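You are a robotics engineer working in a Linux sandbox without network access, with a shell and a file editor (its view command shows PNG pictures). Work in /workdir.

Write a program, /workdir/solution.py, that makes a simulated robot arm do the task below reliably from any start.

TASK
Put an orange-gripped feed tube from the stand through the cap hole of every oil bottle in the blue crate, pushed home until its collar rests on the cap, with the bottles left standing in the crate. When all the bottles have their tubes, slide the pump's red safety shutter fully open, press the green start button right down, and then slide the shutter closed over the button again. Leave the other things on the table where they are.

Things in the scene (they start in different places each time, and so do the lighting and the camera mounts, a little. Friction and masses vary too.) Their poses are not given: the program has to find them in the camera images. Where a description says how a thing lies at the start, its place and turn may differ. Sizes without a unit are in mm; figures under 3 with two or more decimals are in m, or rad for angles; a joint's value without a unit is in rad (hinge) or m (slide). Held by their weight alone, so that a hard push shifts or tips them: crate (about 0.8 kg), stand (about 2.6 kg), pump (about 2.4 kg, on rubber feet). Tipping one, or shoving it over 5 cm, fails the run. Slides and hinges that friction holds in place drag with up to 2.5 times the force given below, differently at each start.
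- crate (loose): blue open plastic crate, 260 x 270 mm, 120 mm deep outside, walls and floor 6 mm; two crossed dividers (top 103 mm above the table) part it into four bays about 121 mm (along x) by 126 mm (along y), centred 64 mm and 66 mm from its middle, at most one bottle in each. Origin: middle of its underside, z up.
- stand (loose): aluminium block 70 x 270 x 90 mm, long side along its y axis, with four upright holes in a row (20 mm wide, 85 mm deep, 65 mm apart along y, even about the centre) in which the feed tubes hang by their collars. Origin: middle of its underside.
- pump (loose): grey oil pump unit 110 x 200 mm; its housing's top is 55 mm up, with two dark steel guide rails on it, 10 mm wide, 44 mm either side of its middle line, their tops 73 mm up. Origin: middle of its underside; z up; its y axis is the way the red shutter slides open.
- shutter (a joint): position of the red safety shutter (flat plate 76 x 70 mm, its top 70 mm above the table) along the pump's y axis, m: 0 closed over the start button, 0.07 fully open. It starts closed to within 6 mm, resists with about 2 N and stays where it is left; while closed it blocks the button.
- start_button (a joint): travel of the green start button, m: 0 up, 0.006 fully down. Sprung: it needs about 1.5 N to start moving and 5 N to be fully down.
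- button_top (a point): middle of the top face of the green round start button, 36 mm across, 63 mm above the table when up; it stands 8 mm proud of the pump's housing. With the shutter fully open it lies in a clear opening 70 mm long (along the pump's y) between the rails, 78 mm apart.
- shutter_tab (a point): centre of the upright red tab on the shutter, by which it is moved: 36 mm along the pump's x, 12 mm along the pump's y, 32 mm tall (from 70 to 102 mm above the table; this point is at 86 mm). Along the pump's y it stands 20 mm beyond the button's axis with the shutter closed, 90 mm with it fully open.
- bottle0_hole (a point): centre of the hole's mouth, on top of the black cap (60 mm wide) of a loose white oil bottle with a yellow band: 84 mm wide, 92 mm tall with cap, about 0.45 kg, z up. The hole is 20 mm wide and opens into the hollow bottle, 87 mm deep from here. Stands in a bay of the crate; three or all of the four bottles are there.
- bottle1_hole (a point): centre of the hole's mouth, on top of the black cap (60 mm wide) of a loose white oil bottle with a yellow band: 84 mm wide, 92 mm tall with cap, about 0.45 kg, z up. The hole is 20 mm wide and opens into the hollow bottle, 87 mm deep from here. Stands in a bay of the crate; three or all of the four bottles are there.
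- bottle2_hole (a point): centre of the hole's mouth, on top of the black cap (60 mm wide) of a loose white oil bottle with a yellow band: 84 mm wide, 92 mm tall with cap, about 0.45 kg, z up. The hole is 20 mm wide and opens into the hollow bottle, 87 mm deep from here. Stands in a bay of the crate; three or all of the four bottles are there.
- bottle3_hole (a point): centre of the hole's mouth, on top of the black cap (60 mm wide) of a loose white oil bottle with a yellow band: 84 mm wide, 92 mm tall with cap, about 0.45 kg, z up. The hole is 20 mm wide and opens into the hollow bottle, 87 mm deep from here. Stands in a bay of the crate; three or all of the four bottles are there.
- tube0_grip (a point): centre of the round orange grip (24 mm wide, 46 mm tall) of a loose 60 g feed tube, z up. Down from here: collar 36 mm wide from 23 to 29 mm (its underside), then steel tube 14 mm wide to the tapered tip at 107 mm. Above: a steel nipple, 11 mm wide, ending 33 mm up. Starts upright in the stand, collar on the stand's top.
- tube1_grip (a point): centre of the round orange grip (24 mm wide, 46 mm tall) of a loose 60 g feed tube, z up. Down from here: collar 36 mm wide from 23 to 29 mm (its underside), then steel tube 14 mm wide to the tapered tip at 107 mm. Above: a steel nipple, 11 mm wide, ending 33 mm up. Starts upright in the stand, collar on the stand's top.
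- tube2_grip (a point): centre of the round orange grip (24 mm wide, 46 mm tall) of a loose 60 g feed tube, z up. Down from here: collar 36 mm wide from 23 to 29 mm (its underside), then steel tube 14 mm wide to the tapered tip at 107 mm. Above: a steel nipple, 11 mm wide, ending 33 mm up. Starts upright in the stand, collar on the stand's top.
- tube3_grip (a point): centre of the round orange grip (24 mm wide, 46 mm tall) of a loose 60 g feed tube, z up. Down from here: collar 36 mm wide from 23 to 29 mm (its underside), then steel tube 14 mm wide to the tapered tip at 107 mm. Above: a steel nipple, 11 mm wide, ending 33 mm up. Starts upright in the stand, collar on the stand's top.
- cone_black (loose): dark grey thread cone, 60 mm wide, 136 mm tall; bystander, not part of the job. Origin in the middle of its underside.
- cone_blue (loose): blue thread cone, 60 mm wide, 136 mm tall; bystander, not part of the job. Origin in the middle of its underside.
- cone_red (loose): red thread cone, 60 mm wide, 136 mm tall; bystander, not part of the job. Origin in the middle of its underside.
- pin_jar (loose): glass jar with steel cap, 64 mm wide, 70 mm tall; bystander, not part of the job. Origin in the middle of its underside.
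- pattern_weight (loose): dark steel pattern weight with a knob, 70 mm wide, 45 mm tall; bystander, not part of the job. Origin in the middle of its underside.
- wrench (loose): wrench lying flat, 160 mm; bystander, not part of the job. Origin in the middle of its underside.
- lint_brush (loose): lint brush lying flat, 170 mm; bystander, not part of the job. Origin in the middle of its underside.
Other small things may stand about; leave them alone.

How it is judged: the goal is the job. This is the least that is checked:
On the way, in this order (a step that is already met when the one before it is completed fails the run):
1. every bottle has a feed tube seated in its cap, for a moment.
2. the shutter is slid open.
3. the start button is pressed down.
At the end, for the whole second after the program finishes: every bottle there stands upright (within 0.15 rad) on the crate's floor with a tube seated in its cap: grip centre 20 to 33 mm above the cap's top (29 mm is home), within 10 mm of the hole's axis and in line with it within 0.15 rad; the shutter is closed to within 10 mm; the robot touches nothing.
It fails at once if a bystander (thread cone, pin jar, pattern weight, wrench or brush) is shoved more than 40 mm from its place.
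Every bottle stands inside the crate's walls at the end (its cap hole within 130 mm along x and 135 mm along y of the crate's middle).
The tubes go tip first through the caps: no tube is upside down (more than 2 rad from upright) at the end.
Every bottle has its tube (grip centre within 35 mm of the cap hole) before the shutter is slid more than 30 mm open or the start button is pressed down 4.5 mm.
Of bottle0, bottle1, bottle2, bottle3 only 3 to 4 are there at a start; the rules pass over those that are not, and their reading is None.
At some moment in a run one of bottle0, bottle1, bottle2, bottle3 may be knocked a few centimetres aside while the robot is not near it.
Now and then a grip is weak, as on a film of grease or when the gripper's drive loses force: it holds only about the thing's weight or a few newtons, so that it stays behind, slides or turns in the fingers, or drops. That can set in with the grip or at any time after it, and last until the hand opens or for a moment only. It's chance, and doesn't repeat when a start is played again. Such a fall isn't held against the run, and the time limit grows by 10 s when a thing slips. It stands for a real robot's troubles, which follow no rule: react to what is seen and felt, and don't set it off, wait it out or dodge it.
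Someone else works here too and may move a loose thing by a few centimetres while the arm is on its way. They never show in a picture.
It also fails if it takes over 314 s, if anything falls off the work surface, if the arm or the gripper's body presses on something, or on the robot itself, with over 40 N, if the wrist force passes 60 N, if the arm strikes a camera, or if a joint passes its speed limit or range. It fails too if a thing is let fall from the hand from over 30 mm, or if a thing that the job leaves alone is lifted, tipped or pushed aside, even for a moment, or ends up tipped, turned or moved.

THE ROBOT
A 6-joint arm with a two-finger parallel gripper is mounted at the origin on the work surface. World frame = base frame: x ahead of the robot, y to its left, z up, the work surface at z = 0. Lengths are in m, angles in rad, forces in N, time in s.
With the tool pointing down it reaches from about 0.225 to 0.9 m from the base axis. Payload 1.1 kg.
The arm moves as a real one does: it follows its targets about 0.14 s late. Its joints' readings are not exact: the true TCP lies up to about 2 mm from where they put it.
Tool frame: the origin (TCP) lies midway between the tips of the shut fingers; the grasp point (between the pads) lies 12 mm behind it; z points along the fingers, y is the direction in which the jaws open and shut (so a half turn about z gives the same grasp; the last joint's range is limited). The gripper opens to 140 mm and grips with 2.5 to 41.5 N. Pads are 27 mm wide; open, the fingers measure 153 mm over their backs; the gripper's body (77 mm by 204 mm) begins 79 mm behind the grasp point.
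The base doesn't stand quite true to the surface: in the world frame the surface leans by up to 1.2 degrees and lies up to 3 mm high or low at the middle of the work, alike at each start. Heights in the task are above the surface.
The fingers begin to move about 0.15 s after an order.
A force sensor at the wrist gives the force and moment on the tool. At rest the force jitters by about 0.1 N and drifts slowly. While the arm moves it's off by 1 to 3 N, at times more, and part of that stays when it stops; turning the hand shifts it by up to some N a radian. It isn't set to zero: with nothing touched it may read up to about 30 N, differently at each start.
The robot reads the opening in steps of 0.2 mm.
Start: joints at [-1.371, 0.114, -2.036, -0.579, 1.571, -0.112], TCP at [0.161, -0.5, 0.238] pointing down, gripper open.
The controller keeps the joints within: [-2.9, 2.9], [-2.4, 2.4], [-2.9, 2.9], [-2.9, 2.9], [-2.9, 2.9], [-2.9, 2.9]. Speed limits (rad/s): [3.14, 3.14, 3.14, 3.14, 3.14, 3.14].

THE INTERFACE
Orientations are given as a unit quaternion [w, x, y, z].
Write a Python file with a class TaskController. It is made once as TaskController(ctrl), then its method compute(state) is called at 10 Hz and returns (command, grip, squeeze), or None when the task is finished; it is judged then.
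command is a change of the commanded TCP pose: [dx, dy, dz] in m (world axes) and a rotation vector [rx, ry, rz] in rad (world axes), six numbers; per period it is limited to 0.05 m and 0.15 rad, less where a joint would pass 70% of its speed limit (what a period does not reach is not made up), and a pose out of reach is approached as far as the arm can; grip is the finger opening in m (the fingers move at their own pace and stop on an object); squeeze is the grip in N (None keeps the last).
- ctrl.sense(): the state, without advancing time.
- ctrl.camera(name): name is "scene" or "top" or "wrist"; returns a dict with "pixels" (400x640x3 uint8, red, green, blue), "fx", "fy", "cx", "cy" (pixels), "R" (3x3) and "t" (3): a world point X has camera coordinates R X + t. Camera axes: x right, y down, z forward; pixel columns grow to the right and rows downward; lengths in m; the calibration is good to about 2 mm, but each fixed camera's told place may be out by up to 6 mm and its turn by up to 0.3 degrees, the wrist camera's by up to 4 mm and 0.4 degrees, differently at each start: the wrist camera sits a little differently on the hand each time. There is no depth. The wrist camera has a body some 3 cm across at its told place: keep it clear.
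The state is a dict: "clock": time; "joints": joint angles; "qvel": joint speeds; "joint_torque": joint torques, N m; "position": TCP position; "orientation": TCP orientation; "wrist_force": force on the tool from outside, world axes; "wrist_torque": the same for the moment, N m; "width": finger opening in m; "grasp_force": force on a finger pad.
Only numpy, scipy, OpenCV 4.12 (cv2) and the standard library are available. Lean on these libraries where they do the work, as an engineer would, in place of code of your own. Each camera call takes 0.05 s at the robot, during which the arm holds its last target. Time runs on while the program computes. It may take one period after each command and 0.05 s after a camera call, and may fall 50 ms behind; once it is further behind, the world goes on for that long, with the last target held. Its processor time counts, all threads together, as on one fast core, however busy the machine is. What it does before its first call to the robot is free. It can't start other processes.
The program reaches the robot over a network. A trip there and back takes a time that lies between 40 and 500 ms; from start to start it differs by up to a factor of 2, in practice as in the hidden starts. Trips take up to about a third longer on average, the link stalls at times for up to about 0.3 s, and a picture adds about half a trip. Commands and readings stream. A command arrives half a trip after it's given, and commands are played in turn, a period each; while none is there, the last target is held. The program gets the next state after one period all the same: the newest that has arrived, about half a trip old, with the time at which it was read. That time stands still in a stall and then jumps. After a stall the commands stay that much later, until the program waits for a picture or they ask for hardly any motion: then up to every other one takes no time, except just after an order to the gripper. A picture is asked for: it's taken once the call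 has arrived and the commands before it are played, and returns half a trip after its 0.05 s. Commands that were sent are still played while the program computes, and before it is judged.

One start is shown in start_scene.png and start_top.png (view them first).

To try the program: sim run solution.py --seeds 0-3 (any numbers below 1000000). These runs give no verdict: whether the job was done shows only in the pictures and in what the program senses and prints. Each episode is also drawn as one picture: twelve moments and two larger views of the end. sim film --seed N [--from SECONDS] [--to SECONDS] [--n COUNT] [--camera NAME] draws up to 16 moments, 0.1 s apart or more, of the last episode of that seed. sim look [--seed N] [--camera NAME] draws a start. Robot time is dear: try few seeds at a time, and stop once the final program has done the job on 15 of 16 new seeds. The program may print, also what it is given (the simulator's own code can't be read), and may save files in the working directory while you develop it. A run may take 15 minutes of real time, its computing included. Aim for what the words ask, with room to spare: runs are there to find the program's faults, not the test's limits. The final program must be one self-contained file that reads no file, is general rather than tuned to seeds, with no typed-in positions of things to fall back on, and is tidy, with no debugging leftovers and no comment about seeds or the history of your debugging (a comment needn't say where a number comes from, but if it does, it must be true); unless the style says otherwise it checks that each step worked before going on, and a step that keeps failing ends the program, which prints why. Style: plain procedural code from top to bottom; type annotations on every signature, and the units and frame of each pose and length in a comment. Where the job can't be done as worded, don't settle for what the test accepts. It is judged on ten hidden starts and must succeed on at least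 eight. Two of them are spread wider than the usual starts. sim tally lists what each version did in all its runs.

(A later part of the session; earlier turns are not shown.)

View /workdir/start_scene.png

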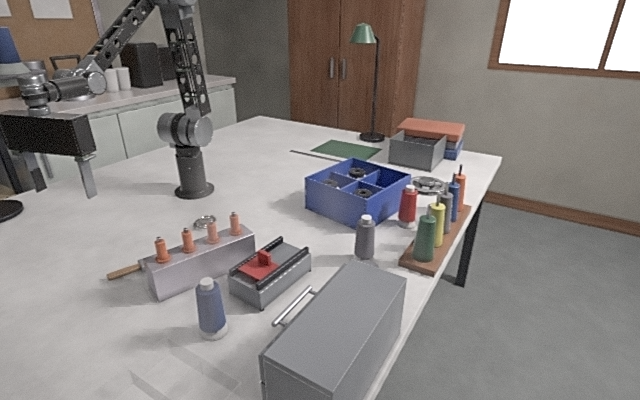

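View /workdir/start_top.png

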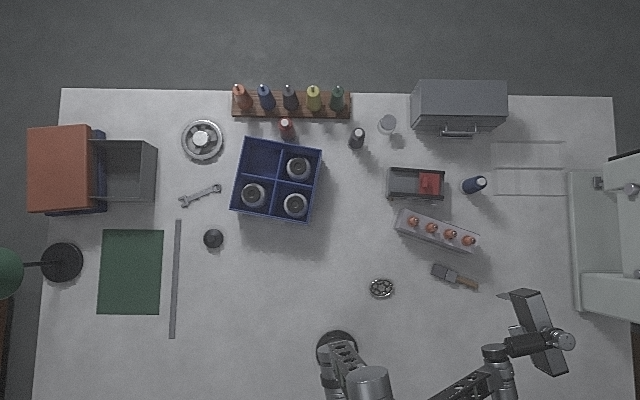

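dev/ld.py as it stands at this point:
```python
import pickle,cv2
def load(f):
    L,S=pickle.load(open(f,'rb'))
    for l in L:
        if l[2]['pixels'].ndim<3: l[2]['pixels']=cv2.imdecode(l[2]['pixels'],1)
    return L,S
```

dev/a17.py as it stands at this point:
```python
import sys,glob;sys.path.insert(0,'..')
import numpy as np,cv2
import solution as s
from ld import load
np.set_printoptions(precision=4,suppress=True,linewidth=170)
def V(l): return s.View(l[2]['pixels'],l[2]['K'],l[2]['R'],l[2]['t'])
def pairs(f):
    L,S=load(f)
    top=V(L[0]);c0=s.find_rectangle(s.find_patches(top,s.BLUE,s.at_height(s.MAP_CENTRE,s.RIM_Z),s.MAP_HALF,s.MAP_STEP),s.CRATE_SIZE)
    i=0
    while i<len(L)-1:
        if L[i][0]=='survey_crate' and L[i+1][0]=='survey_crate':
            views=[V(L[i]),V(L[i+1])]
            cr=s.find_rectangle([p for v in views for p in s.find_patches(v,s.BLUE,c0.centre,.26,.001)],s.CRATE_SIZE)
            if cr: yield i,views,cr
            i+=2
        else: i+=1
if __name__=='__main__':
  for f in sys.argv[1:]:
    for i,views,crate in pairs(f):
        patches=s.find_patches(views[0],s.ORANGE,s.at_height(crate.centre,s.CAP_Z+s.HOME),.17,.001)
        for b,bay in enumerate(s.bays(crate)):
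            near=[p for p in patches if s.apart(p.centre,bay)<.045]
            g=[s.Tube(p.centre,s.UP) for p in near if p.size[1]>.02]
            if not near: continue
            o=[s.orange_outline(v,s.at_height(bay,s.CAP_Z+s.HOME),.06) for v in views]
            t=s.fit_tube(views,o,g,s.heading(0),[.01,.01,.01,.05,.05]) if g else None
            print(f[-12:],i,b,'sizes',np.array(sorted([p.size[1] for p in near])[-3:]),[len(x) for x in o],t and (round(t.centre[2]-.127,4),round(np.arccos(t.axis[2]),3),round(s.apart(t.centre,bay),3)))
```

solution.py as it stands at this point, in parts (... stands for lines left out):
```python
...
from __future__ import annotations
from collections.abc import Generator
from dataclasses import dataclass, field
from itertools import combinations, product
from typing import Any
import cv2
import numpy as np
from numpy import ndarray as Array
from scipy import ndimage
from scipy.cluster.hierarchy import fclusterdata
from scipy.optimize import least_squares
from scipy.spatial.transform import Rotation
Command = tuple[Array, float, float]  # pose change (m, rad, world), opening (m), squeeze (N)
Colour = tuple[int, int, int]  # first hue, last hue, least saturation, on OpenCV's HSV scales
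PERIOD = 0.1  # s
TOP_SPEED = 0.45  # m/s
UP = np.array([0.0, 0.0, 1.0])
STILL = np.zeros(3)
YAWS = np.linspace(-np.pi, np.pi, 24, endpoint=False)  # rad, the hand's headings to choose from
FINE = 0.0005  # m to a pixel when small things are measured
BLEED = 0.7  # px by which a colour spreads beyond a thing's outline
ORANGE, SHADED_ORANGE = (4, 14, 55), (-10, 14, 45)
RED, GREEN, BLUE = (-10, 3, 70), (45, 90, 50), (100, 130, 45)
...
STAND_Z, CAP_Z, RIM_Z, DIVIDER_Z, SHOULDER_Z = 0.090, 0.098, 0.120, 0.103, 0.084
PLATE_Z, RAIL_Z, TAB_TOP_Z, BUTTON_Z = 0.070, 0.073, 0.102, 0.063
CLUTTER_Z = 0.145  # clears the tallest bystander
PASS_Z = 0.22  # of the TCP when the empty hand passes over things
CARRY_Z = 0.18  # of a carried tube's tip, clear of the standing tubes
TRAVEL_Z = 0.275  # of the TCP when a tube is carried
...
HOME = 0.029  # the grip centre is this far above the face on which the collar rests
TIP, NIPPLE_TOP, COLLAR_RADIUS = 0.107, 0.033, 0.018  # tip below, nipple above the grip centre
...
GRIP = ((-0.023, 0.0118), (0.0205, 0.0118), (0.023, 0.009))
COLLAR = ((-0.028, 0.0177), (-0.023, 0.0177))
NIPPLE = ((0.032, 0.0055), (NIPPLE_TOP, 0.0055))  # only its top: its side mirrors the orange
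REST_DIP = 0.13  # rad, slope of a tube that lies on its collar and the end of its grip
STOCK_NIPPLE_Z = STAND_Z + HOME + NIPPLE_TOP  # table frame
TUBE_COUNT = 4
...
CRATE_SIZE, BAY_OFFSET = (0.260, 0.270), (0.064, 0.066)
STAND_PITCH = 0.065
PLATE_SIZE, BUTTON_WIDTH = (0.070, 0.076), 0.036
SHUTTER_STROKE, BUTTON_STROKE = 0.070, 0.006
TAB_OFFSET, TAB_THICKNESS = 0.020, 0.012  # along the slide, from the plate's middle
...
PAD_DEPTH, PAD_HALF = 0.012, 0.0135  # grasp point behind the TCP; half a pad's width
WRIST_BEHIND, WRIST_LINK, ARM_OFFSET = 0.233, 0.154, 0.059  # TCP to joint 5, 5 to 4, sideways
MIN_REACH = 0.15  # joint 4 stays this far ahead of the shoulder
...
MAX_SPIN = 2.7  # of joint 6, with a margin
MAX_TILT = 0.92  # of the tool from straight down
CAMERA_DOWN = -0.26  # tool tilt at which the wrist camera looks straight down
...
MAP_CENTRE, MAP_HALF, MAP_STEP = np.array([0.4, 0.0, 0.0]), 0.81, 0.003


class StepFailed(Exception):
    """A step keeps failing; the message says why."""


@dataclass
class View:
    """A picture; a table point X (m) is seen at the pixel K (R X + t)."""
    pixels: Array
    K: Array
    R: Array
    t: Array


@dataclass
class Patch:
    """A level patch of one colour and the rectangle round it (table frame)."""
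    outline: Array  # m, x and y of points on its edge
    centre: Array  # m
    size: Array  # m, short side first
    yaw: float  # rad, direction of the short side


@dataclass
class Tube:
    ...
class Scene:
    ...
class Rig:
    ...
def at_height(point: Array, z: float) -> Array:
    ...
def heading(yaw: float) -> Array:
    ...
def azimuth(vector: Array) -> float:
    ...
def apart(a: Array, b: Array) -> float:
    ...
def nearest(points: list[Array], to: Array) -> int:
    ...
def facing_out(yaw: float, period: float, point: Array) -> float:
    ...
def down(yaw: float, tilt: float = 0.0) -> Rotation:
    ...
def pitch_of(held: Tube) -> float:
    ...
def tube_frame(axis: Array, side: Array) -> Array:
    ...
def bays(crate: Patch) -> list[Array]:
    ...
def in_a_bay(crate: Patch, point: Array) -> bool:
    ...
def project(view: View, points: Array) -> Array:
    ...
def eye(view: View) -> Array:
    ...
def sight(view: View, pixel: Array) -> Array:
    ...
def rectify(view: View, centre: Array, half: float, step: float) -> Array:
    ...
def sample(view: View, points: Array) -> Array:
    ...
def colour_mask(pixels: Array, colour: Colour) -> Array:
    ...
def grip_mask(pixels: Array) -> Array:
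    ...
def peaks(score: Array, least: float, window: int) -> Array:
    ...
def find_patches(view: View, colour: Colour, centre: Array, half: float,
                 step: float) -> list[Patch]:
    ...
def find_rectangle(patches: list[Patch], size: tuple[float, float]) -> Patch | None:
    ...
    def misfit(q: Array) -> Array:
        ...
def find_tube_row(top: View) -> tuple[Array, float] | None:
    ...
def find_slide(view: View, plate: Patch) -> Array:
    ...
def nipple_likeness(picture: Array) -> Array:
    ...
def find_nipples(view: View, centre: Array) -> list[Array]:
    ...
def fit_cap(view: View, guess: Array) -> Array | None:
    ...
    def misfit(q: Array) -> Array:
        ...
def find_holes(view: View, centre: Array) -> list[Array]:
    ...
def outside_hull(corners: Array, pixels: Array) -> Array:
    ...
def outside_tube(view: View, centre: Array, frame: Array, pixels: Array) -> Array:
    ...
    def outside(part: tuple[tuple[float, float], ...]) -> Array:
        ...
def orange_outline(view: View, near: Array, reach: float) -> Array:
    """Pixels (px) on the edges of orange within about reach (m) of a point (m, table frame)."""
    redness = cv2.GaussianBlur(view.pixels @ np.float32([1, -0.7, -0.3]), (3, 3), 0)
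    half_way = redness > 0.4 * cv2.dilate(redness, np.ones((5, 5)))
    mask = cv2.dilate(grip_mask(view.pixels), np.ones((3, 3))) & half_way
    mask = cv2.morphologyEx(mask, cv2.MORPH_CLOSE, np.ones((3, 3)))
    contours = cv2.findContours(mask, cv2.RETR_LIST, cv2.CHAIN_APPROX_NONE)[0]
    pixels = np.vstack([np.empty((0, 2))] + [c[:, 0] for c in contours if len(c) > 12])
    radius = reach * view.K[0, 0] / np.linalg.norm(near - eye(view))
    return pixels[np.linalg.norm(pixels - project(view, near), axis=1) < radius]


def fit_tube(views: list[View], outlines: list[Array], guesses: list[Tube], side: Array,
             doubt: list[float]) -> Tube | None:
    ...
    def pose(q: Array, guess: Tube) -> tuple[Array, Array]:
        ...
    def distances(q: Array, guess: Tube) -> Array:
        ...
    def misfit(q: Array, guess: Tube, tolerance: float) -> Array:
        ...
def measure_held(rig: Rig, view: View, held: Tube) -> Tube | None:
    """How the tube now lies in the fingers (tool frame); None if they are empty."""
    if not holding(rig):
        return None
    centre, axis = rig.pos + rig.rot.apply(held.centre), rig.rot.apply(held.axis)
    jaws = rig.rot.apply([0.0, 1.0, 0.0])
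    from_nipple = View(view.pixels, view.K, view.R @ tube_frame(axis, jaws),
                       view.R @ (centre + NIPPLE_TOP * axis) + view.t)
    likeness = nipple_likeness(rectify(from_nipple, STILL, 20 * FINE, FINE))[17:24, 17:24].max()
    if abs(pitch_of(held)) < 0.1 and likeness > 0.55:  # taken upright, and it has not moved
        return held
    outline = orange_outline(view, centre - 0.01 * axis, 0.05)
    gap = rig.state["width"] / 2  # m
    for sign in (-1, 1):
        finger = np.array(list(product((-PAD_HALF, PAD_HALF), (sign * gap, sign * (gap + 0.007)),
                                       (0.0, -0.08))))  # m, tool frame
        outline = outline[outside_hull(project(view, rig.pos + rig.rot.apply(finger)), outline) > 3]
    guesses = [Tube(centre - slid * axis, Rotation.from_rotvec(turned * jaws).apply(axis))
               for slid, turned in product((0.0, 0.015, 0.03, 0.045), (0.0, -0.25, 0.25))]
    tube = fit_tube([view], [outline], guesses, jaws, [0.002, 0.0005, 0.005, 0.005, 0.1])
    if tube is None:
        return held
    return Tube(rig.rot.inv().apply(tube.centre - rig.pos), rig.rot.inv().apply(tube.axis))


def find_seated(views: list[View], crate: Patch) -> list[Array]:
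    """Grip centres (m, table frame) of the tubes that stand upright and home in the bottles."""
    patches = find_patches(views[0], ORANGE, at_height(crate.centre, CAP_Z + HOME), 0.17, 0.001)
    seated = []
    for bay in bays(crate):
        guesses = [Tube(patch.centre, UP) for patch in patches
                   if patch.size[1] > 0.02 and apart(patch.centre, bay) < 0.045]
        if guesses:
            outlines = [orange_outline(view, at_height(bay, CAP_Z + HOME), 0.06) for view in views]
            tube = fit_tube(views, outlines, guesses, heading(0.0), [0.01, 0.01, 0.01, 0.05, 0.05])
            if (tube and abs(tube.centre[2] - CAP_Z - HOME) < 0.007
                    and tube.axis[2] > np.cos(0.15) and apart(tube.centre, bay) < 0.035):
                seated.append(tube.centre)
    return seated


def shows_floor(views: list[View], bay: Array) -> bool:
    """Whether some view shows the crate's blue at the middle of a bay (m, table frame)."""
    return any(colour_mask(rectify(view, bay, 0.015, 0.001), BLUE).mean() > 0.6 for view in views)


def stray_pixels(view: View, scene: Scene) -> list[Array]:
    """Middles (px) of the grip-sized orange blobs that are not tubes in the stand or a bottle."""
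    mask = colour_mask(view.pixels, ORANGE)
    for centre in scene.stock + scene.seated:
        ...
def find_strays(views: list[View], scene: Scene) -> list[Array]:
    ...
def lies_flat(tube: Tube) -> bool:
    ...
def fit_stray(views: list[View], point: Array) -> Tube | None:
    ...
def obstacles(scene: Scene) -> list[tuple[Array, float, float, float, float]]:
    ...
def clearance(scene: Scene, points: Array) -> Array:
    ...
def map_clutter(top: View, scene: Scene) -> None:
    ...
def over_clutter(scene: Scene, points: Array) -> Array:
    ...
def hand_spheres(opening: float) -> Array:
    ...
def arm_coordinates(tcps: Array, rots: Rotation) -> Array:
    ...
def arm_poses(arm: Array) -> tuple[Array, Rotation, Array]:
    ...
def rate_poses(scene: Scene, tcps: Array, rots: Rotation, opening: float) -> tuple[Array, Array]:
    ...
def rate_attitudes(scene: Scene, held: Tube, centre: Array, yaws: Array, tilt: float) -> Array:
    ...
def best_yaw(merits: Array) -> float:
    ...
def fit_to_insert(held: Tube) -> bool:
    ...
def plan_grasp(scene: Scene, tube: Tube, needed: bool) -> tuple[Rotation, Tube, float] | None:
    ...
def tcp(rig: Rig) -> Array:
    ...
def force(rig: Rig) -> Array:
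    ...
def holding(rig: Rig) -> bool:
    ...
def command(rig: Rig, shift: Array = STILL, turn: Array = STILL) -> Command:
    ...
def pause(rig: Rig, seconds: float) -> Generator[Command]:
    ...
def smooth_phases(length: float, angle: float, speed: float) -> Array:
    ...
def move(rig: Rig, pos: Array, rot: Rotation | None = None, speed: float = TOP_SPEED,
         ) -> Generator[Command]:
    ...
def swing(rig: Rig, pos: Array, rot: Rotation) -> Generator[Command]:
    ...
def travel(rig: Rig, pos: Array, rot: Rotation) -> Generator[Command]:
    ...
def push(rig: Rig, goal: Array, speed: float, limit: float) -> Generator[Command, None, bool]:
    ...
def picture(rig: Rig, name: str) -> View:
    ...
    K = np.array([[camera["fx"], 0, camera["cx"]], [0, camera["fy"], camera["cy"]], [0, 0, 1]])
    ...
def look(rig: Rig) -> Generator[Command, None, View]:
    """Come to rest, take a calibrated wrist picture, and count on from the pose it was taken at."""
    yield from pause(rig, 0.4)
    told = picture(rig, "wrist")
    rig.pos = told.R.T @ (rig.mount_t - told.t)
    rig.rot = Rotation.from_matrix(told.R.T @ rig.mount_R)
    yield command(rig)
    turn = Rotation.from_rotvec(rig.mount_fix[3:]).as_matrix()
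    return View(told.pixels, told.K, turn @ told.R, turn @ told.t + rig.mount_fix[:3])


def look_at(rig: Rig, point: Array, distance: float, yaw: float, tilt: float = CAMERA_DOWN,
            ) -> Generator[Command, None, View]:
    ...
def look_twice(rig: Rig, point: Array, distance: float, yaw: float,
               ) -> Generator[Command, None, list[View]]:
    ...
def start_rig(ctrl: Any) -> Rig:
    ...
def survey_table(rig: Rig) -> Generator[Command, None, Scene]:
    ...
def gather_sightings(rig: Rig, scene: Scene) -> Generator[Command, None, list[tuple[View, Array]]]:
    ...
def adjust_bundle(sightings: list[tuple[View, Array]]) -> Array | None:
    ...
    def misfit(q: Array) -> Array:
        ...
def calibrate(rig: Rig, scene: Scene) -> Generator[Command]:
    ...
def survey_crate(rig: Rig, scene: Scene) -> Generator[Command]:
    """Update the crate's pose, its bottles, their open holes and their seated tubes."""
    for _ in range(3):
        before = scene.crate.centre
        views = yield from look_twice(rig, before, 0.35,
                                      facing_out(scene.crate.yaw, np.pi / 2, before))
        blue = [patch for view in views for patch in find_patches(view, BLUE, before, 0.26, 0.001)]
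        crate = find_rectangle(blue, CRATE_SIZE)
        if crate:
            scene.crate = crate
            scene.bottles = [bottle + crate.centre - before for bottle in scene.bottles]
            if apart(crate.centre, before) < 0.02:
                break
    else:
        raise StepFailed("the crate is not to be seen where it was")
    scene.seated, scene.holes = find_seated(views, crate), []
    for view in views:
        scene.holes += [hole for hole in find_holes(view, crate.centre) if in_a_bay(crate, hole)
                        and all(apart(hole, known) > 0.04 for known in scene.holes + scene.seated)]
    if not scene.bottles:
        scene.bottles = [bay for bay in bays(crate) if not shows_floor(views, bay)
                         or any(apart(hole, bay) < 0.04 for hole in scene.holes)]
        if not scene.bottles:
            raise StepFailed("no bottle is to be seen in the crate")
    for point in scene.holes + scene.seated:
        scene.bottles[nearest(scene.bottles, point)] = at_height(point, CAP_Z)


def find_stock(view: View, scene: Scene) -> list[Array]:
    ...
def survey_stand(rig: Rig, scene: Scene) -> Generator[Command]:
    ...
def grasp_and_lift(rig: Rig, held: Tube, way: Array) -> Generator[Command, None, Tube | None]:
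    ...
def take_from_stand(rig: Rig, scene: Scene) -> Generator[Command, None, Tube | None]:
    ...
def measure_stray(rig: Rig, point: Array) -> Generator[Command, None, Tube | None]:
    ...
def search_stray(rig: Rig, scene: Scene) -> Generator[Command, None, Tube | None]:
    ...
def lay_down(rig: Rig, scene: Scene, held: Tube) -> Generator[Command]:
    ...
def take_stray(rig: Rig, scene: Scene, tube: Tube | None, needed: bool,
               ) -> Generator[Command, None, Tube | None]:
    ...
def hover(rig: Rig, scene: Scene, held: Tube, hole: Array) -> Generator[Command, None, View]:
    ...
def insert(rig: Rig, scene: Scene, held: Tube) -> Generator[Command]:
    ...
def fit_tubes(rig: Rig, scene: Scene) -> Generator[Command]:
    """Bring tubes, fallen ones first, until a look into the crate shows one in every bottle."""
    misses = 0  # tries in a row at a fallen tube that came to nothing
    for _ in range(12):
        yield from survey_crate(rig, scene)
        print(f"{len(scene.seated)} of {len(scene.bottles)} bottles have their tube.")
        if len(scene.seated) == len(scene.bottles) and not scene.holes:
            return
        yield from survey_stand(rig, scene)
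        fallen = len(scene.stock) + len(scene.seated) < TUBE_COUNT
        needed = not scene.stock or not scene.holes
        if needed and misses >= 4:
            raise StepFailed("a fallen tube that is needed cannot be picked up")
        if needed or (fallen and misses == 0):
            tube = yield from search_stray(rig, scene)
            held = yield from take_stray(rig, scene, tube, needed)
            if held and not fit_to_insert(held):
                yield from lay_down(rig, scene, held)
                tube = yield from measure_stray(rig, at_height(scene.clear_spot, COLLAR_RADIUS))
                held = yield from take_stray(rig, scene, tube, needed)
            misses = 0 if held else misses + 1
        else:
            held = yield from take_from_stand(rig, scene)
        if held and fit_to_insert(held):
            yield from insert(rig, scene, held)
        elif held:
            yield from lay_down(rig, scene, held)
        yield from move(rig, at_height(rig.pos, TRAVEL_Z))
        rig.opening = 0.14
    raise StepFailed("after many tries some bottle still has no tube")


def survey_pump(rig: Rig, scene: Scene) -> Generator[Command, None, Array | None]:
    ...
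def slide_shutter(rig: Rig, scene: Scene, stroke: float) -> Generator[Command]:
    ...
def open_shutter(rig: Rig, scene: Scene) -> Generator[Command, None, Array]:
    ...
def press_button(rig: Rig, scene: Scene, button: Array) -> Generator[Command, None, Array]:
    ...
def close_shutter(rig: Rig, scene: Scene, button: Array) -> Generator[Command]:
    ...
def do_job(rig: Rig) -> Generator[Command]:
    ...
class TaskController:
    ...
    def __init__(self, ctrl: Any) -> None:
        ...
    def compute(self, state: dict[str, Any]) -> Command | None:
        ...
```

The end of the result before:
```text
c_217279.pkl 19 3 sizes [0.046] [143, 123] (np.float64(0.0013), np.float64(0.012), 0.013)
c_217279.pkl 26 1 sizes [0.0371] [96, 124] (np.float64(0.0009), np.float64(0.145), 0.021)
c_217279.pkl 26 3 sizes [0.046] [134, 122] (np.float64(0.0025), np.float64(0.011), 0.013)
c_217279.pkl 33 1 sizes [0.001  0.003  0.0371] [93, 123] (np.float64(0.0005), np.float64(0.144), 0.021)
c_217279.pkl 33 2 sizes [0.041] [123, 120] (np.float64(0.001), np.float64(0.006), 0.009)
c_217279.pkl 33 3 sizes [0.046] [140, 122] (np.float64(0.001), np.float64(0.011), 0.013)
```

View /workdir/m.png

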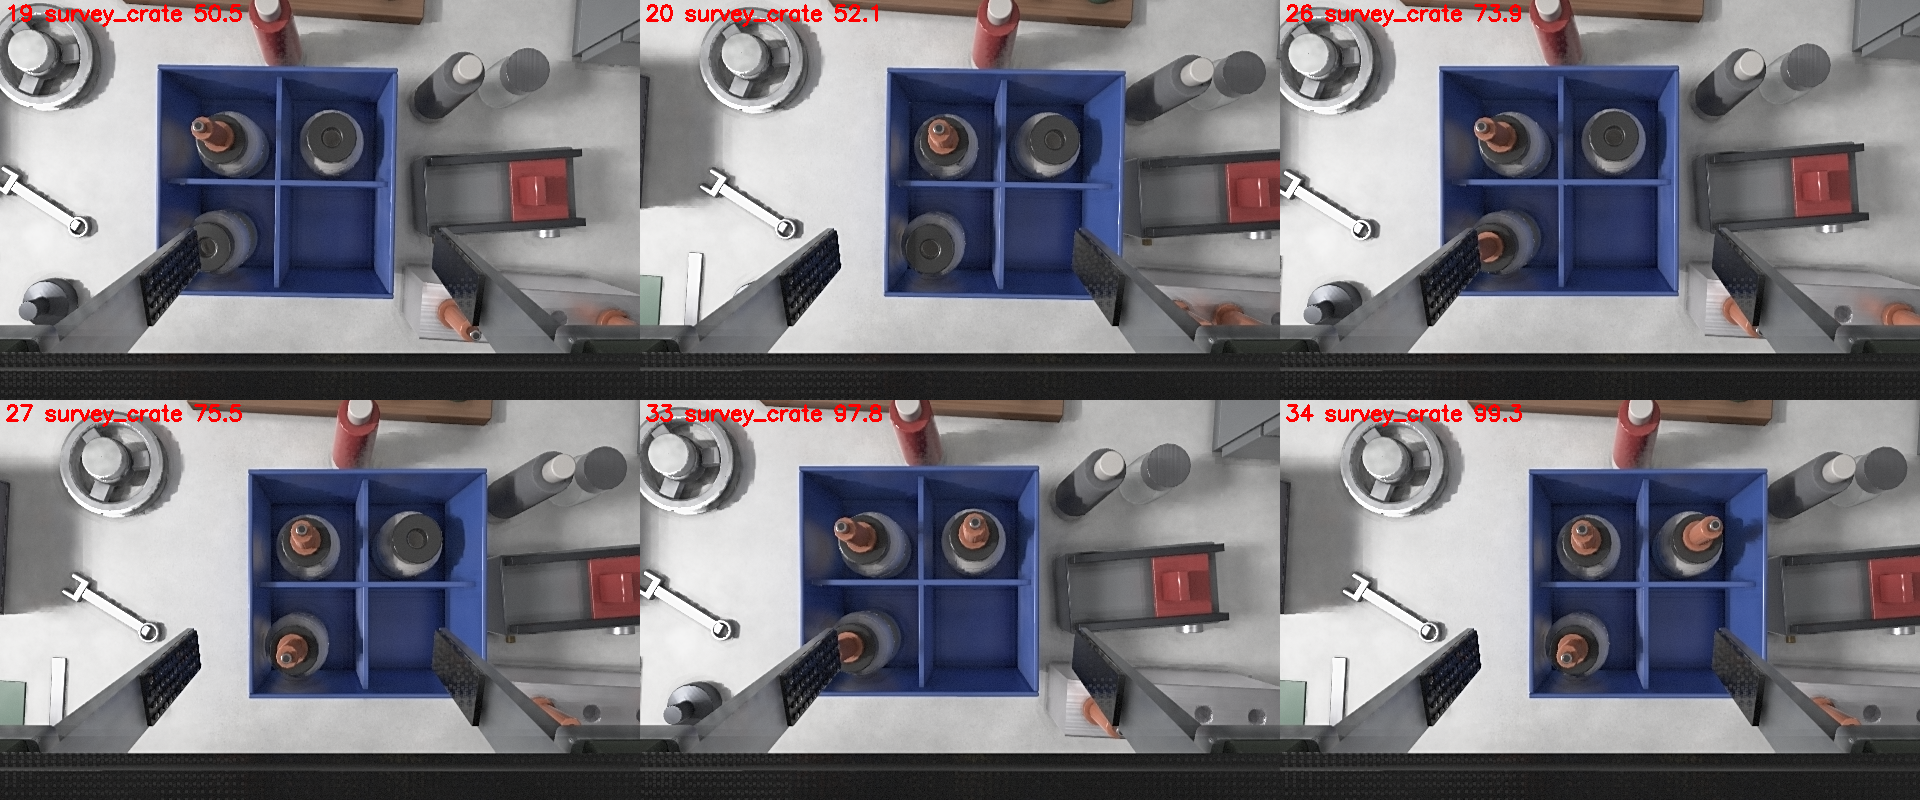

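```bash
cd /workdir/dev && cat > a18.py <<'E'
import sys,glob;sys.path.insert(0,'..')
import numpy as np,cv2,types
import solution as s
from scipy.spatial.transform import Rotation as Ro
from ld import load
from a17 import V
nl=s.nipple_likeness
rng=np.random.default_rng(0)
for f in sys.argv[1:]:
    L,S=load(f)
    for i,l in enumerate(L):
        if l[0] in('grasp_and_lift','hover') and l[3]>.02 and 'tool_pos' in l[2]:
            rig=types.SimpleNamespace(pos=l[2]['tool_pos'],rot=Ro.from_matrix(l[2]['tool_rot']),state={'width':l[3]})
            out=[]
            s.nipple_likeness=nl
            h=s.Tube(-s.PAD_DEPTH*s.UP,-s.UP)
            if s.measure_held(rig,V(l),h) is not h: continue
            s.nipple_likeness=lambda p:np.zeros((41,41))
            for k in range(4):
                p=[0,.15,-.15,0][k]
                h=s.Tube(-s.PAD_DEPTH*s.UP+(k==3)*np.array([.003,0,-.003]),Ro.from_rotvec([0,p,0]).apply(-s.UP))
                r=s.measure_held(rig,V(l),h)
                out.append('same' if r is h else '(%5.1f %5.1f %5.2f)'%(r.centre[0]*1e3,r.centre[2]*1e3,s.pitch_of(r)))
            print(f[-10:],i,l[0][:5],*out)
E
python3 a18.py rec_217279.pkl rec_209170.pkl rec_204347.pkl rec_199319.pkl rec_192235.pkl
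```

```text
217279.pkl 16 grasp (  0.2 -12.2  0.02) (  0.2 -12.3  0.02) (  0.2 -12.1  0.02) (  0.4 -12.8  0.01)
217279.pkl 17 hover ( -2.1  -7.2  0.03) ( -2.1  -7.2  0.03) ( -2.1  -7.3  0.03) ( -1.8  -8.0  0.03)
217279.pkl 23 grasp ( -0.3 -11.0  0.02) ( -0.3 -11.1  0.02) ( -0.3 -11.0  0.02) (  0.1 -12.0  0.02)
217279.pkl 24 hover ( -1.0  -9.8  0.02) ( -1.0  -9.8  0.02) ( -1.0  -9.8  0.02) ( -0.7 -10.5  0.02)
217279.pkl 30 grasp (  0.0 -11.5  0.02) (  0.1 -11.5  0.02) (  0.0 -11.4  0.02) (  0.3 -12.0  0.02)
217279.pkl 31 hover ( -2.7  -6.2  0.03) ( -2.8  -6.1  0.03) ( -3.8  -3.7  0.04) ( -2.3  -7.2  0.02)
209170.pkl 16 grasp (  0.9 -13.1  0.01) (  1.0 -13.2  0.00) (  0.9 -12.9  0.01) (  1.2 -13.7  0.00)
209170.pkl 35 grasp (  0.8 -12.9  0.01) (  0.9 -13.0  0.01) (  0.8 -12.8  0.01) (  1.1 -13.5  0.00)
209170.pkl 50 grasp (  0.4 -12.4  0.01) (  0.5 -12.6  0.00) (  0.4 -12.3  0.01) (  1.2 -13.9 -0.01)
209170.pkl 58 grasp (  0.4 -12.1  0.01) (  0.4 -12.2  0.01) (  0.4 -12.0  0.01) (  0.7 -12.7  0.01)
209170.pkl 59 hover (  1.7 -13.8  0.02) (  1.7 -13.9  0.02) (  1.6 -13.6  0.02) (  2.0 -14.4  0.02)
209170.pkl 62 hover (  0.1 -11.9  0.00) (  0.1 -12.0  0.00) (  0.1 -11.9  0.00) (  0.4 -12.6 -0.00)
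204347.pkl 16 grasp ( -1.0 -10.5  0.02) ( -1.0 -10.6  0.02) ( -1.0 -10.5  0.02) ( -0.7 -11.3  0.02)
204347.pkl 31 grasp ( -1.0 -11.0  0.02) ( -1.0 -11.0  0.02) ( -1.1 -11.0  0.02) ( -0.8 -11.7  0.01)
204347.pkl 37 grasp ( -1.3 -10.1  0.02) ( -1.3 -10.1  0.02) ( -1.3 -10.1  0.02) ( -1.1 -10.6  0.02)
204347.pkl 43 grasp ( -1.0 -10.8  0.02) ( -1.0 -10.8  0.02) ( -1.0 -10.8  0.02) ( -0.8 -11.2  0.02)
204347.pkl 44 hover ( -2.3  -8.0  0.02) ( -2.3  -7.9  0.02) ( -2.3  -8.1  0.02) ( -1.9  -9.0  0.02)
199319.pkl 18 grasp (  0.6 -13.4  0.01) (  0.7 -13.5  0.01) (  0.6 -13.3  0.01) (  1.0 -14.3  0.01)
199319.pkl 19 hover (  0.2 -13.0  0.00) (  0.3 -13.1  0.00) (  0.2 -12.9  0.00) (  0.5 -13.5 -0.00)
199319.pkl 38 grasp (  0.6 -13.6  0.01) (  0.6 -13.6  0.01) (  0.4 -13.2  0.01) (  0.8 -14.2  0.01)
199319.pkl 39 hover ( -0.7 -11.2  0.01) ( -0.7 -11.3  0.01) ( -0.8 -11.2  0.01) ( -0.3 -12.2  0.00)
199319.pkl 45 grasp (  0.6 -13.8  0.01) (  0.7 -13.9  0.00) (  0.6 -13.6  0.01) (  0.9 -14.3  0.00)
199319.pkl 46 hover ( -0.5 -12.0  0.01) ( -0.5 -12.0  0.01) ( -0.6 -11.9  0.01) ( -0.3 -12.5  0.00)
199319.pkl 54 grasp (  0.5 -13.3  0.01) (  0.5 -13.4  0.01) (  0.5 -13.2  0.01) (  0.8 -14.1  0.01)
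199319.pkl 55 hover ( -2.4  -7.3  0.02) ( -2.5  -7.2  0.02) ( -3.6  -4.5  0.03) ( -1.9  -8.6  0.02)
192235.pkl 16 grasp (  2.1 -16.2 -0.02) (  2.2 -16.5 -0.02) (  2.3 -16.6 -0.03) (  2.5 -17.2 -0.03)
192235.pkl 17 hover ( -0.4 -11.3  0.00) ( -0.4 -11.4  0.00) ( -0.4 -11.3  0.00) ( -0.2 -11.9  0.00)
192235.pkl 23 grasp ( -0.1 -11.1  0.01) ( -0.1 -11.3  0.01) ( -0.2 -11.0  0.01) (  0.4 -12.5  0.00)
192235.pkl 24 hover ( -2.7  -5.7  0.03) ( -2.8  -5.6  0.03) ( -3.5  -3.8  0.03) ( -2.9  -5.4  0.03)
192235.pkl 30 grasp (  0.8 -13.7  0.00) (  0.8 -13.8 -0.00) (  0.7 -13.6  0.00) (  1.0 -14.3 -0.00)
192235.pkl 31 hover ( -0.1 -13.2 -0.01) ( -0.0 -13.3 -0.01) ( -0.1 -13.0 -0.01) (  0.3 -14.1 -0.02)
192235.pkl 37 grasp (  0.9 -13.9 -0.00) (  1.0 -14.1 -0.00) (  0.9 -13.7 -0.00) (  1.4 -15.0 -0.01)
192235.pkl 38 hover ( -1.6  -9.1  0.01) ( -1.6  -9.1  0.01) ( -1.5  -9.1  0.01) ( -1.3  -9.7  0.01)
```

```bash
cd /workdir && python3 - <<'E'
s=open('solution.py').read()
def rep(a,b):
    global s
    assert s.count(a)==1,a
    s=s.replace(a,b)
rep("""    R: Array
    t: Array


@dataclass
class Patch""","""    R: Array
    t: Array
    fingers: list[Array] = field(default_factory=list)  # px, the corners of each finger


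@dataclass
class Patch""")
rep('''    """Pixels (px) on the edges of orange within about reach (m) of a point (m, table frame)."""
''','''    """Pixels (px) on the edges of orange within about reach (m) of a point (m, table frame).

    Edges made by a finger in front are left out.
    """
''')
rep("""    radius = reach * view.K[0, 0] / np.linalg.norm(near - eye(view))
""","""    for finger in view.fingers:
        pixels = pixels[outside_hull(finger, pixels) > 3]
    radius = reach * view.K[0, 0] / np.linalg.norm(near - eye(view))
""")
rep("""    gap = rig.state["width"] / 2  # m
    for sign in (-1, 1):
        finger = np.array(list(product((-PAD_HALF, PAD_HALF), (sign * gap, sign * (gap + 0.007)),
                                       (0.0, -0.08))))  # m, tool frame
        outline = outline[outside_hull(project(view, rig.pos + rig.rot.apply(finger)), outline) > 3]
""","")
rep("""    return View(told.pixels, told.K, turn @ told.R, turn @ told.t + rig.mount_fix[:3])
""","""    view = View(told.pixels, told.K, turn @ told.R, turn @ told.t + rig.mount_fix[:3])
    for sign in (-1, 1):
        faces = sign * (rig.state["width"] / 2 + np.array([0.0, 0.007]))  # m, tool frame
        corners = np.array(list(product((-PAD_HALF, PAD_HALF), faces, (0.0, -0.08))))
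        view.fingers.append(project(view, rig.pos + rig.rot.apply(corners)))
    return view
""")
a=s.index("def find_seated(");b=s.index("def shows_floor(")
s=s[:a]+'''def is_seated(crate: Patch, tube: Tube) -> bool:
    """Whether a tube (table frame) stands upright where only a bottle's cap can hold it."""
    return (abs(tube.centre[2] - CAP_Z - HOME) < 0.007 and tube.axis[2] > np.cos(0.15)
            and in_a_bay(crate, tube.centre))


def find_seated(views: list[View], crate: Patch) -> list[Array]:
    """Grip centres (m, table frame) of the tubes that stand upright and home in the bottles."""
    middle = at_height(crate.centre, CAP_Z + HOME)
    patches = [patch for view in views for patch in find_patches(view, ORANGE, middle, 0.17, 0.001)]
    seated = []
    for bay in bays(crate):
        guesses = [Tube(patch.centre, UP) for patch in patches
                   if patch.size[1] > 0.02 and apart(patch.centre, bay) < 0.045]
        if guesses:
            outlines = [orange_outline(view, at_height(bay, CAP_Z + HOME), 0.06) for view in views]
            tube = fit_tube(views, outlines, guesses, heading(0.0), [0.01, 0.01, 0.01, 0.05, 0.05])
            if tube and is_seated(crate, tube) and apart(tube.centre, bay) < 0.04:
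                seated.append(tube.centre)
    return seated


'''+s[b:]
rep("""        views = yield from look_twice(rig, before, 0.35,
                                      facing_out(scene.crate.yaw, np.pi / 2, before))
""","""        yaw = facing_out(scene.crate.yaw, np.pi / 2, before)
        aim = before - 0.03 * heading(yaw)  # keeps the near bays clear of the fingers
        views = yield from look_twice(rig, aim, 0.35, yaw)
""")
rep("""            scene.bottles = [bottle + crate.centre - before for bottle in scene.bottles]
""","""            scene.bottles = [bottle + crate.centre - before for bottle in scene.bottles]
            scene.seated = [centre + crate.centre - before for centre in scene.seated]
""")
rep("""    scene.seated, scene.holes = find_seated(views, crate), []
    for view in views:
        scene.holes += [hole for hole in find_holes(view, crate.centre) if in_a_bay(crate, hole)
                        and all(apart(hole, known) > 0.04 for known in scene.holes + scene.seated)]
""","""    seated, scene.holes = find_seated(views, crate), []
    for view in views:
        scene.holes += [hole for hole in find_holes(view, crate.centre) if in_a_bay(crate, hole)
                        and all(apart(hole, known) > 0.04 for known in scene.holes + seated)]
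    # A tube that was seen seated still is, if only its bay shows orange and no open hole.
    scene.seated = seated + [centre for centre in scene.seated if shows(views, centre, ORANGE, 0.2)
                             and all(apart(centre, seen) > 0.07 for seen in scene.holes + seated)]
""")
rep('''def shows_floor(views: list[View], bay: Array) -> bool:
    """Whether some view shows the crate's blue at the middle of a bay (m, table frame)."""
    return any(colour_mask(rectify(view, bay, 0.015, 0.001), BLUE).mean() > 0.6 for view in views)
''','''def shows(views: list[View], point: Array, colour: Colour, share: float) -> bool:
    """Whether in some view a colour covers a share of the place round a point (m, table frame)."""
    return any(colour_mask(rectify(view, point, 0.015, 0.001), colour).mean() > share
               for view in views)
''')
rep("if not shows_floor(views, bay)","if not shows(views, bay, BLUE, 0.6)")
rep("""            tube = yield from search_stray(rig, scene)
""","""            tube = yield from search_stray(rig, scene)
            if tube and is_seated(scene.crate, tube):
                print("On a closer look the missing tube is seated in a bottle.")
                scene.seated.append(tube.centre)
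                continue
""")
rep("""still is, if only its bay shows orange and no open hole.""","""still is, so long as its place shows orange and no open hole.""")
open('solution.py','w').write(s)
E
awk 'length>100' solution.py; python3 -m pyflakes solution.py
cd dev; python3 - <<'E'
s=open('a17.py').read()
s=s.replace("def V(l): return s.View(l[2]['pixels'],l[2]['K'],l[2]['R'],l[2]['t'])","""from itertools import product
def V(l):
    v=s.View(l[2]['pixels'],l[2]['K'],l[2]['R'],l[2]['t'])
    if 'tool_pos' in l[2]:
        for sg in(-1,1):
            c=np.array(list(product((-s.PAD_HALF,s.PAD_HALF),sg*(l[3]/2+np.array([0,.007])),(0,-.08))))
            v.fingers.append(s.project(v,l[2]['tool_pos']+c@l[2]['tool_rot'].T))
    return v""").replace("patches=s.find_patches(views[0],s.ORANGE,s.at_height(crate.centre,s.CAP_Z+s.HOME),.17,.001)","patches=[p for v in views for p in s.find_patches(v,s.ORANGE,s.at_height(crate.centre,s.CAP_Z+s.HOME),.17,.001)]").replace("(round(t.centre[2]-.127,4),round(np.arccos(t.axis[2]),3),round(s.apart(t.centre,bay),3))","np.array([t.centre[2]-.127,np.arccos(t.axis[2]),s.apart(t.centre,bay)])")
open('a17.py','w').write(s)
E
python3 a17.py rec_2*.pkl rec_19*.pkl rec_18*.pkl | awk '{$5="";print}' | cut -c1-130
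```

```text
c_204347.pkl 39 1 sizes  0.0491] [224, 161] [-0.0174 0.2885 0.0264]
c_204347.pkl 46 0 sizes  0.0479] [128, 146] [-0.0004 0.015 0.0075]
c_204347.pkl 46 1 sizes  0.0491] [223, 164] [-0.0173 0.2824 0.0265]
c_204347.pkl 55 0 sizes  0.0479] [130, 147] [-0.0007 0.0134 0.0074]
c_204347.pkl 55 1 sizes  0.0499] [219, 163] [-0.0184 0.2905 0.0265]
c_204347.pkl 64 0 sizes  0.0481] [129, 147] [-0.0006 0.0095 0.0075]
c_204347.pkl 64 1 sizes  0.0504] [218, 162] [-0.0185 0.2917 0.0265]
c_204347.pkl 73 0 sizes  0.0481] [129, 147] [-0.0006 0.0096 0.0074]
c_204347.pkl 73 1 sizes  0.0498] [218, 161] [-0.0186 0.2924 0.0264]
c_209170.pkl 18 0 sizes  [104, 75] [0.007 0.0814 0.0406]
c_209170.pkl 31 3 sizes  0.0468] [166, 128] [0.0004 0.0166 0.0168]
c_209170.pkl 37 1 sizes  0.046] [102, 118] [-0.0166 0.1694 0.0378]
c_209170.pkl 37 3 sizes  0.0482] [144, 133] [0.0014 0.0141 0.0167]
c_209170.pkl 46 1 sizes  0.046] [102, 116] [-0.01 0.1431 0.0375]
c_209170.pkl 46 3 sizes  0.0463] [147, 131] [0.0008 0.0102 0.0169]
c_209170.pkl 52 1 sizes  0.0465] [153, 88] [-0.014 0.1359 0.0378]
c_209170.pkl 52 3 sizes  0.0468] [142, 130] [0.0022 0.0089 0.0163]
c_209170.pkl 54 1 sizes  0.046] [155, 184] [-0.018 0.2152 0.039 ]
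c_209170.pkl 54 3 sizes  0.0467] [138, 131] [0.0015 0.0116 0.0165]
c_209170.pkl 60 0 sizes  [96, 0] None
c_209170.pkl 60 1 sizes  0.0881] [155, 172] [0.0143 0.0778 0.0365]
c_209170.pkl 60 3 sizes  0.047] [119, 133] [0.002 0.0056 0.0163]
c_209170.pkl 64 0 sizes  0.038 ] [119, 83] [0.0016 0.0111 0.0096]
c_209170.pkl 64 1 sizes  0.045 0.046] [155, 186] [-0.0199 0.1809 0.0376]
c_209170.pkl 64 3 sizes  0.0467] [156, 134] [0.0005 0.0079 0.0169]
c_209170.pkl 73 0 sizes  0.039] [119, 82] [0.0011 0.0108 0.0096]
c_209170.pkl 73 1 sizes  0.046 0.046] [153, 184] [-0.0127 0.1514 0.0375]
c_209170.pkl 73 3 sizes  0.0467] [146, 133] [0.0014 0.0027 0.0166]
c_209170.pkl 82 0 sizes  0.0391] [119, 83] [0.0013 0.0132 0.0097]
c_209170.pkl 82 1 sizes  0.046] [152, 185] [-0.0094 0.1865 0.0382]
c_209170.pkl 82 3 sizes  0.0474] [147, 129] [0.0013 0.0095 0.0165]
c_209170.pkl 91 0 sizes  0.0391] [119, 82] [0.0011 0.0114 0.0096]
c_209170.pkl 91 1 sizes  0.046] [152, 185] [-0.0095 0.1399 0.0373]
c_209170.pkl 91 3 sizes  0.0467] [148, 133] [0.0015 0.0053 0.0167]
c_217279.pkl 19 3 sizes  0.046] [143, 123] [0.0013 0.0122 0.0129]
c_217279.pkl 26 1 sizes  0.041 ] [51, 124] [0.0014 0.0173 0.0252]
c_217279.pkl 26 3 sizes  0.046] [134, 122] [0.0025 0.0107 0.013 ]
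c_217279.pkl 33 1 sizes  0.0371 0.041 ] [51, 123] [0.0009 0.0115 0.025 ]
c_217279.pkl 33 2 sizes  0.0465] [123, 120] [0.001 0.0058 0.0088]
c_217279.pkl 33 3 sizes  0.046] [140, 122] [0.001 0.0112 0.0129]
c_191625.pkl 19 0 sizes  0.0421] [144, 124] [0.0011 0.0109 0.0073]
c_191625.pkl 26 0 sizes  0.0424] [147, 146] [0.0009 0.0115 0.0073]
c_191625.pkl 26 3 sizes  0.0416] [120, 105] [-0.0004 0.0073 0.0117]
c_191625.pkl 33 0 sizes  0.043 ] [150, 144] [0.0014 0.0147 0.0074]
c_191625.pkl 33 1 sizes  0.0446] [153, 146] [0.0012 0.0115 0.0142]
c_191625.pkl 33 3 sizes  0.0413] [121, 105] [-0. 0.006 0.0118]
c_191681.pkl 19 2 sizes  0.043 ] [129, 120] [0.0015 0.005 0.0054]
c_191681.pkl 26 0 sizes  0.0488] [145, 129] [-0.0001 0.0234 0.0156]
c_191681.pkl 26 2 sizes  0.0427] [101, 120] [0.0016 0.0049 0.0053]
c_191681.pkl 33 0 sizes  0.0494] [141, 129] [0.0003 0.0207 0.0156]
c_191681.pkl 33 1 sizes  0.046] [125, 118] [0.0001 0.0034 0.0149]
c_191681.pkl 33 2 sizes  0.0443] [100, 120] [0.0014 0.0076 0.0054]
c_192077.pkl 19 1 sizes  0.0414] [116, 117] [0.0017 0.0055 0.0131]
c_192077.pkl 28 1 sizes  0.0429] [115, 116] [0.0013 0.0058 0.013 ]
c_192077.pkl 28 2 sizes  0.0367 0.0368] [125, 127] [0.0005 0.0121 0.0235]
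c_192077.pkl 35 0 sizes  0.041] [118, 94] [0.0004 0.0127 0.0097]
c_192077.pkl 35 1 sizes  0.043 ] [113, 117] [0.001 0.0031 0.0129]
c_192077.pkl 35 2 sizes  0.039 0.0395] [128, 127] [-0. 0.0125 0.0234]
c_192235.pkl 19 2 sizes  0.043 ] [146, 120] [0.0011 0.0071 0.0065]
c_192235.pkl 26 0 sizes  0.0327 0.0361] [165, 142] [0.0012 0.0107 0.0129]
c_192235.pkl 26 2 sizes  0.043] [159, 117] [0.0006 0.0186 0.0065]
c_192235.pkl 33 0 sizes  0.0335 0.0376] [171, 139] [0.0005 0.0303 0.0124]
c_192235.pkl 33 2 sizes  0.0436] [148, 118] [0.0013 0.0027 0.0065]
c_192235.pkl 33 3 sizes  0.036 ] [119, 67] [0.0002 0.0085 0.0043]
c_192235.pkl 40 0 sizes  0.0327 0.0375] [169, 133] [0.0008 0.0135 0.013 ]
c_192235.pkl 40 1 sizes  0.0433 0.047 ] [157, 138] [-0.0008 0.0151 0.0201]
c_192235.pkl 40 2 sizes  0.043 ] [156, 117] [0.0019 0.0158 0.0065]
c_192235.pkl 40 3 sizes  0.0363] [118, 67] [-0. 0.0071 0.0046]
c_199319.pkl 21 2 sizes  0.0396] [123, 119] [0.0024 0.003 0.0198]
c_199319.pkl 23 2 sizes  0.0431] [129, 120] [0.0006 0.0036 0.0195]
c_199319.pkl 28 2 sizes  0.0453] [135, 129] [0.0014 0.0032 0.0198]
c_199319.pkl 30 2 sizes  0.043 ] [131, 120] [0.0011 0.0055 0.0194]
c_199319.pkl 34 2 sizes  0.0434] [133, 121] [0. 0.0058 0.0196]
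c_199319.pkl 41 0 sizes  0.0474] [123, 127] [0.0019 0.0027 0.0148]
c_199319.pkl 41 2 sizes  0.0443] [126, 121] [0.0015 0.0016 0.0194]
c_199319.pkl 48 0 sizes  0.0481] [124, 125] [0.0021 0.0035 0.015 ]
c_199319.pkl 48 2 sizes  0.0478] [122, 128] [0.0025 0.006 0.0196]
c_199319.pkl 48 3 sizes  0.0438] [123, 122] [0.0011 0.0051 0.0174]
c_199319.pkl 50 0 sizes  0.0474] [125, 128] [0.0014 0.0093 0.015 ]
c_199319.pkl 50 2 sizes  0.044 ] [128, 120] [0.0009 0.0057 0.0197]
c_199319.pkl 50 3 sizes  0.0435] [117, 117] [0.0011 0.0039 0.0175]
c_199319.pkl 57 0 sizes  0.0474] [123, 127] [0.0017 0.0016 0.0148]
c_199319.pkl 57 1 sizes  0.045] [125, 121] [0.0009 0.0107 0.0094]
c_199319.pkl 57 2 sizes  0.0442] [123, 119] [0.0011 0.0036 0.0195]
c_199319.pkl 57 3 sizes  0.0439] [117, 116] [0.0009 0.0094 0.0175]
c_181812.pkl 36 2 sizes  [0, 114] None
c_181812.pkl 36 3 sizes  [127, 0] None
c_181812.pkl 40 0 sizes  0.0461] [125, 130] [0.0002 0.0041 0.0133]
c_181812.pkl 46 0 sizes  0.046] [141, 129] [0.0006 0.0025 0.0134]
c_181812.pkl 55 0 sizes  0.0466] [141, 129] [0.0009 0.0031 0.0129]
c_181812.pkl 64 0 sizes  0.0462] [121, 128] [0.001 0.0051 0.0129]
c_181812.pkl 73 0 sizes  0.0462] [124, 129] [0.0006 0.0018 0.0128]
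c_181812.pkl 82 0 sizes  0.0465] [123, 129] [0.0006 0.0025 0.0129]
c_185929.pkl 19 1 sizes  0.0449] [88, 122] [0.0019 0.0183 0.0038]
c_185929.pkl 25 1 sizes  0.0465] [111, 121] [0.0012 0.0193 0.0039]
c_185929.pkl 34 1 sizes  0.0394 0.0467] [108, 120] [0.0015 0.0177 0.0039]
c_185929.pkl 41 1 sizes  0.0467] [103, 120] [0.0017 0.0167 0.0039]
c_185929.pkl 41 2 sizes  0.0453] [124, 122] [0.0014 0.0043 0.0234]
c_185929.pkl 48 0 sizes  0.0402] [119, 72] [-0.0001 0.025 0.0033]
c_185929.pkl 48 1 sizes  0.0466] [106, 121] [0.0012 0.0192 0.004 ]
c_185929.pkl 48 2 sizes  0.0447] [126, 120] [0.0014 0.006 0.0236]
c_186774.pkl 19 0 sizes  0.045 ] [139, 125] [0.0016 0.0012 0.0013]
c_186774.pkl 24 0 sizes  0.0462] [119, 126] [0.0024 0.0022 0.0011]
c_186774.pkl 30 0 sizes  0.046] [134, 125] [0.0011 0.0031 0.0013]
c_186774.pkl 48 0 sizes  0.0461] [122, 125] [0.0009 0.0035 0.0016]
c_186774.pkl 48 2 sizes  0. 0.079] [0, 156] [-0.0013 0.0479 0.0091]
c_186774.pkl 48 3 sizes  0.0798] [155, 0] None
c_186774.pkl 52 0 sizes  0.046 ] [134, 127] [0.0019 0.0026 0.0012]
c_186774.pkl 52 3 sizes  0.0402] [118, 88] [0.0015 0.0055 0.0089]
c_186774.pkl 59 0 sizes  0.0462] [137, 125] [0.0015 0.0038 0.0014]
c_186774.pkl 59 1 sizes  0.0447] [129, 112] [0.0008 0.0042 0.0138]
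c_186774.pkl 59 3 sizes  0.0404] [118, 89] [0.0018 0.0026 0.0089]
```

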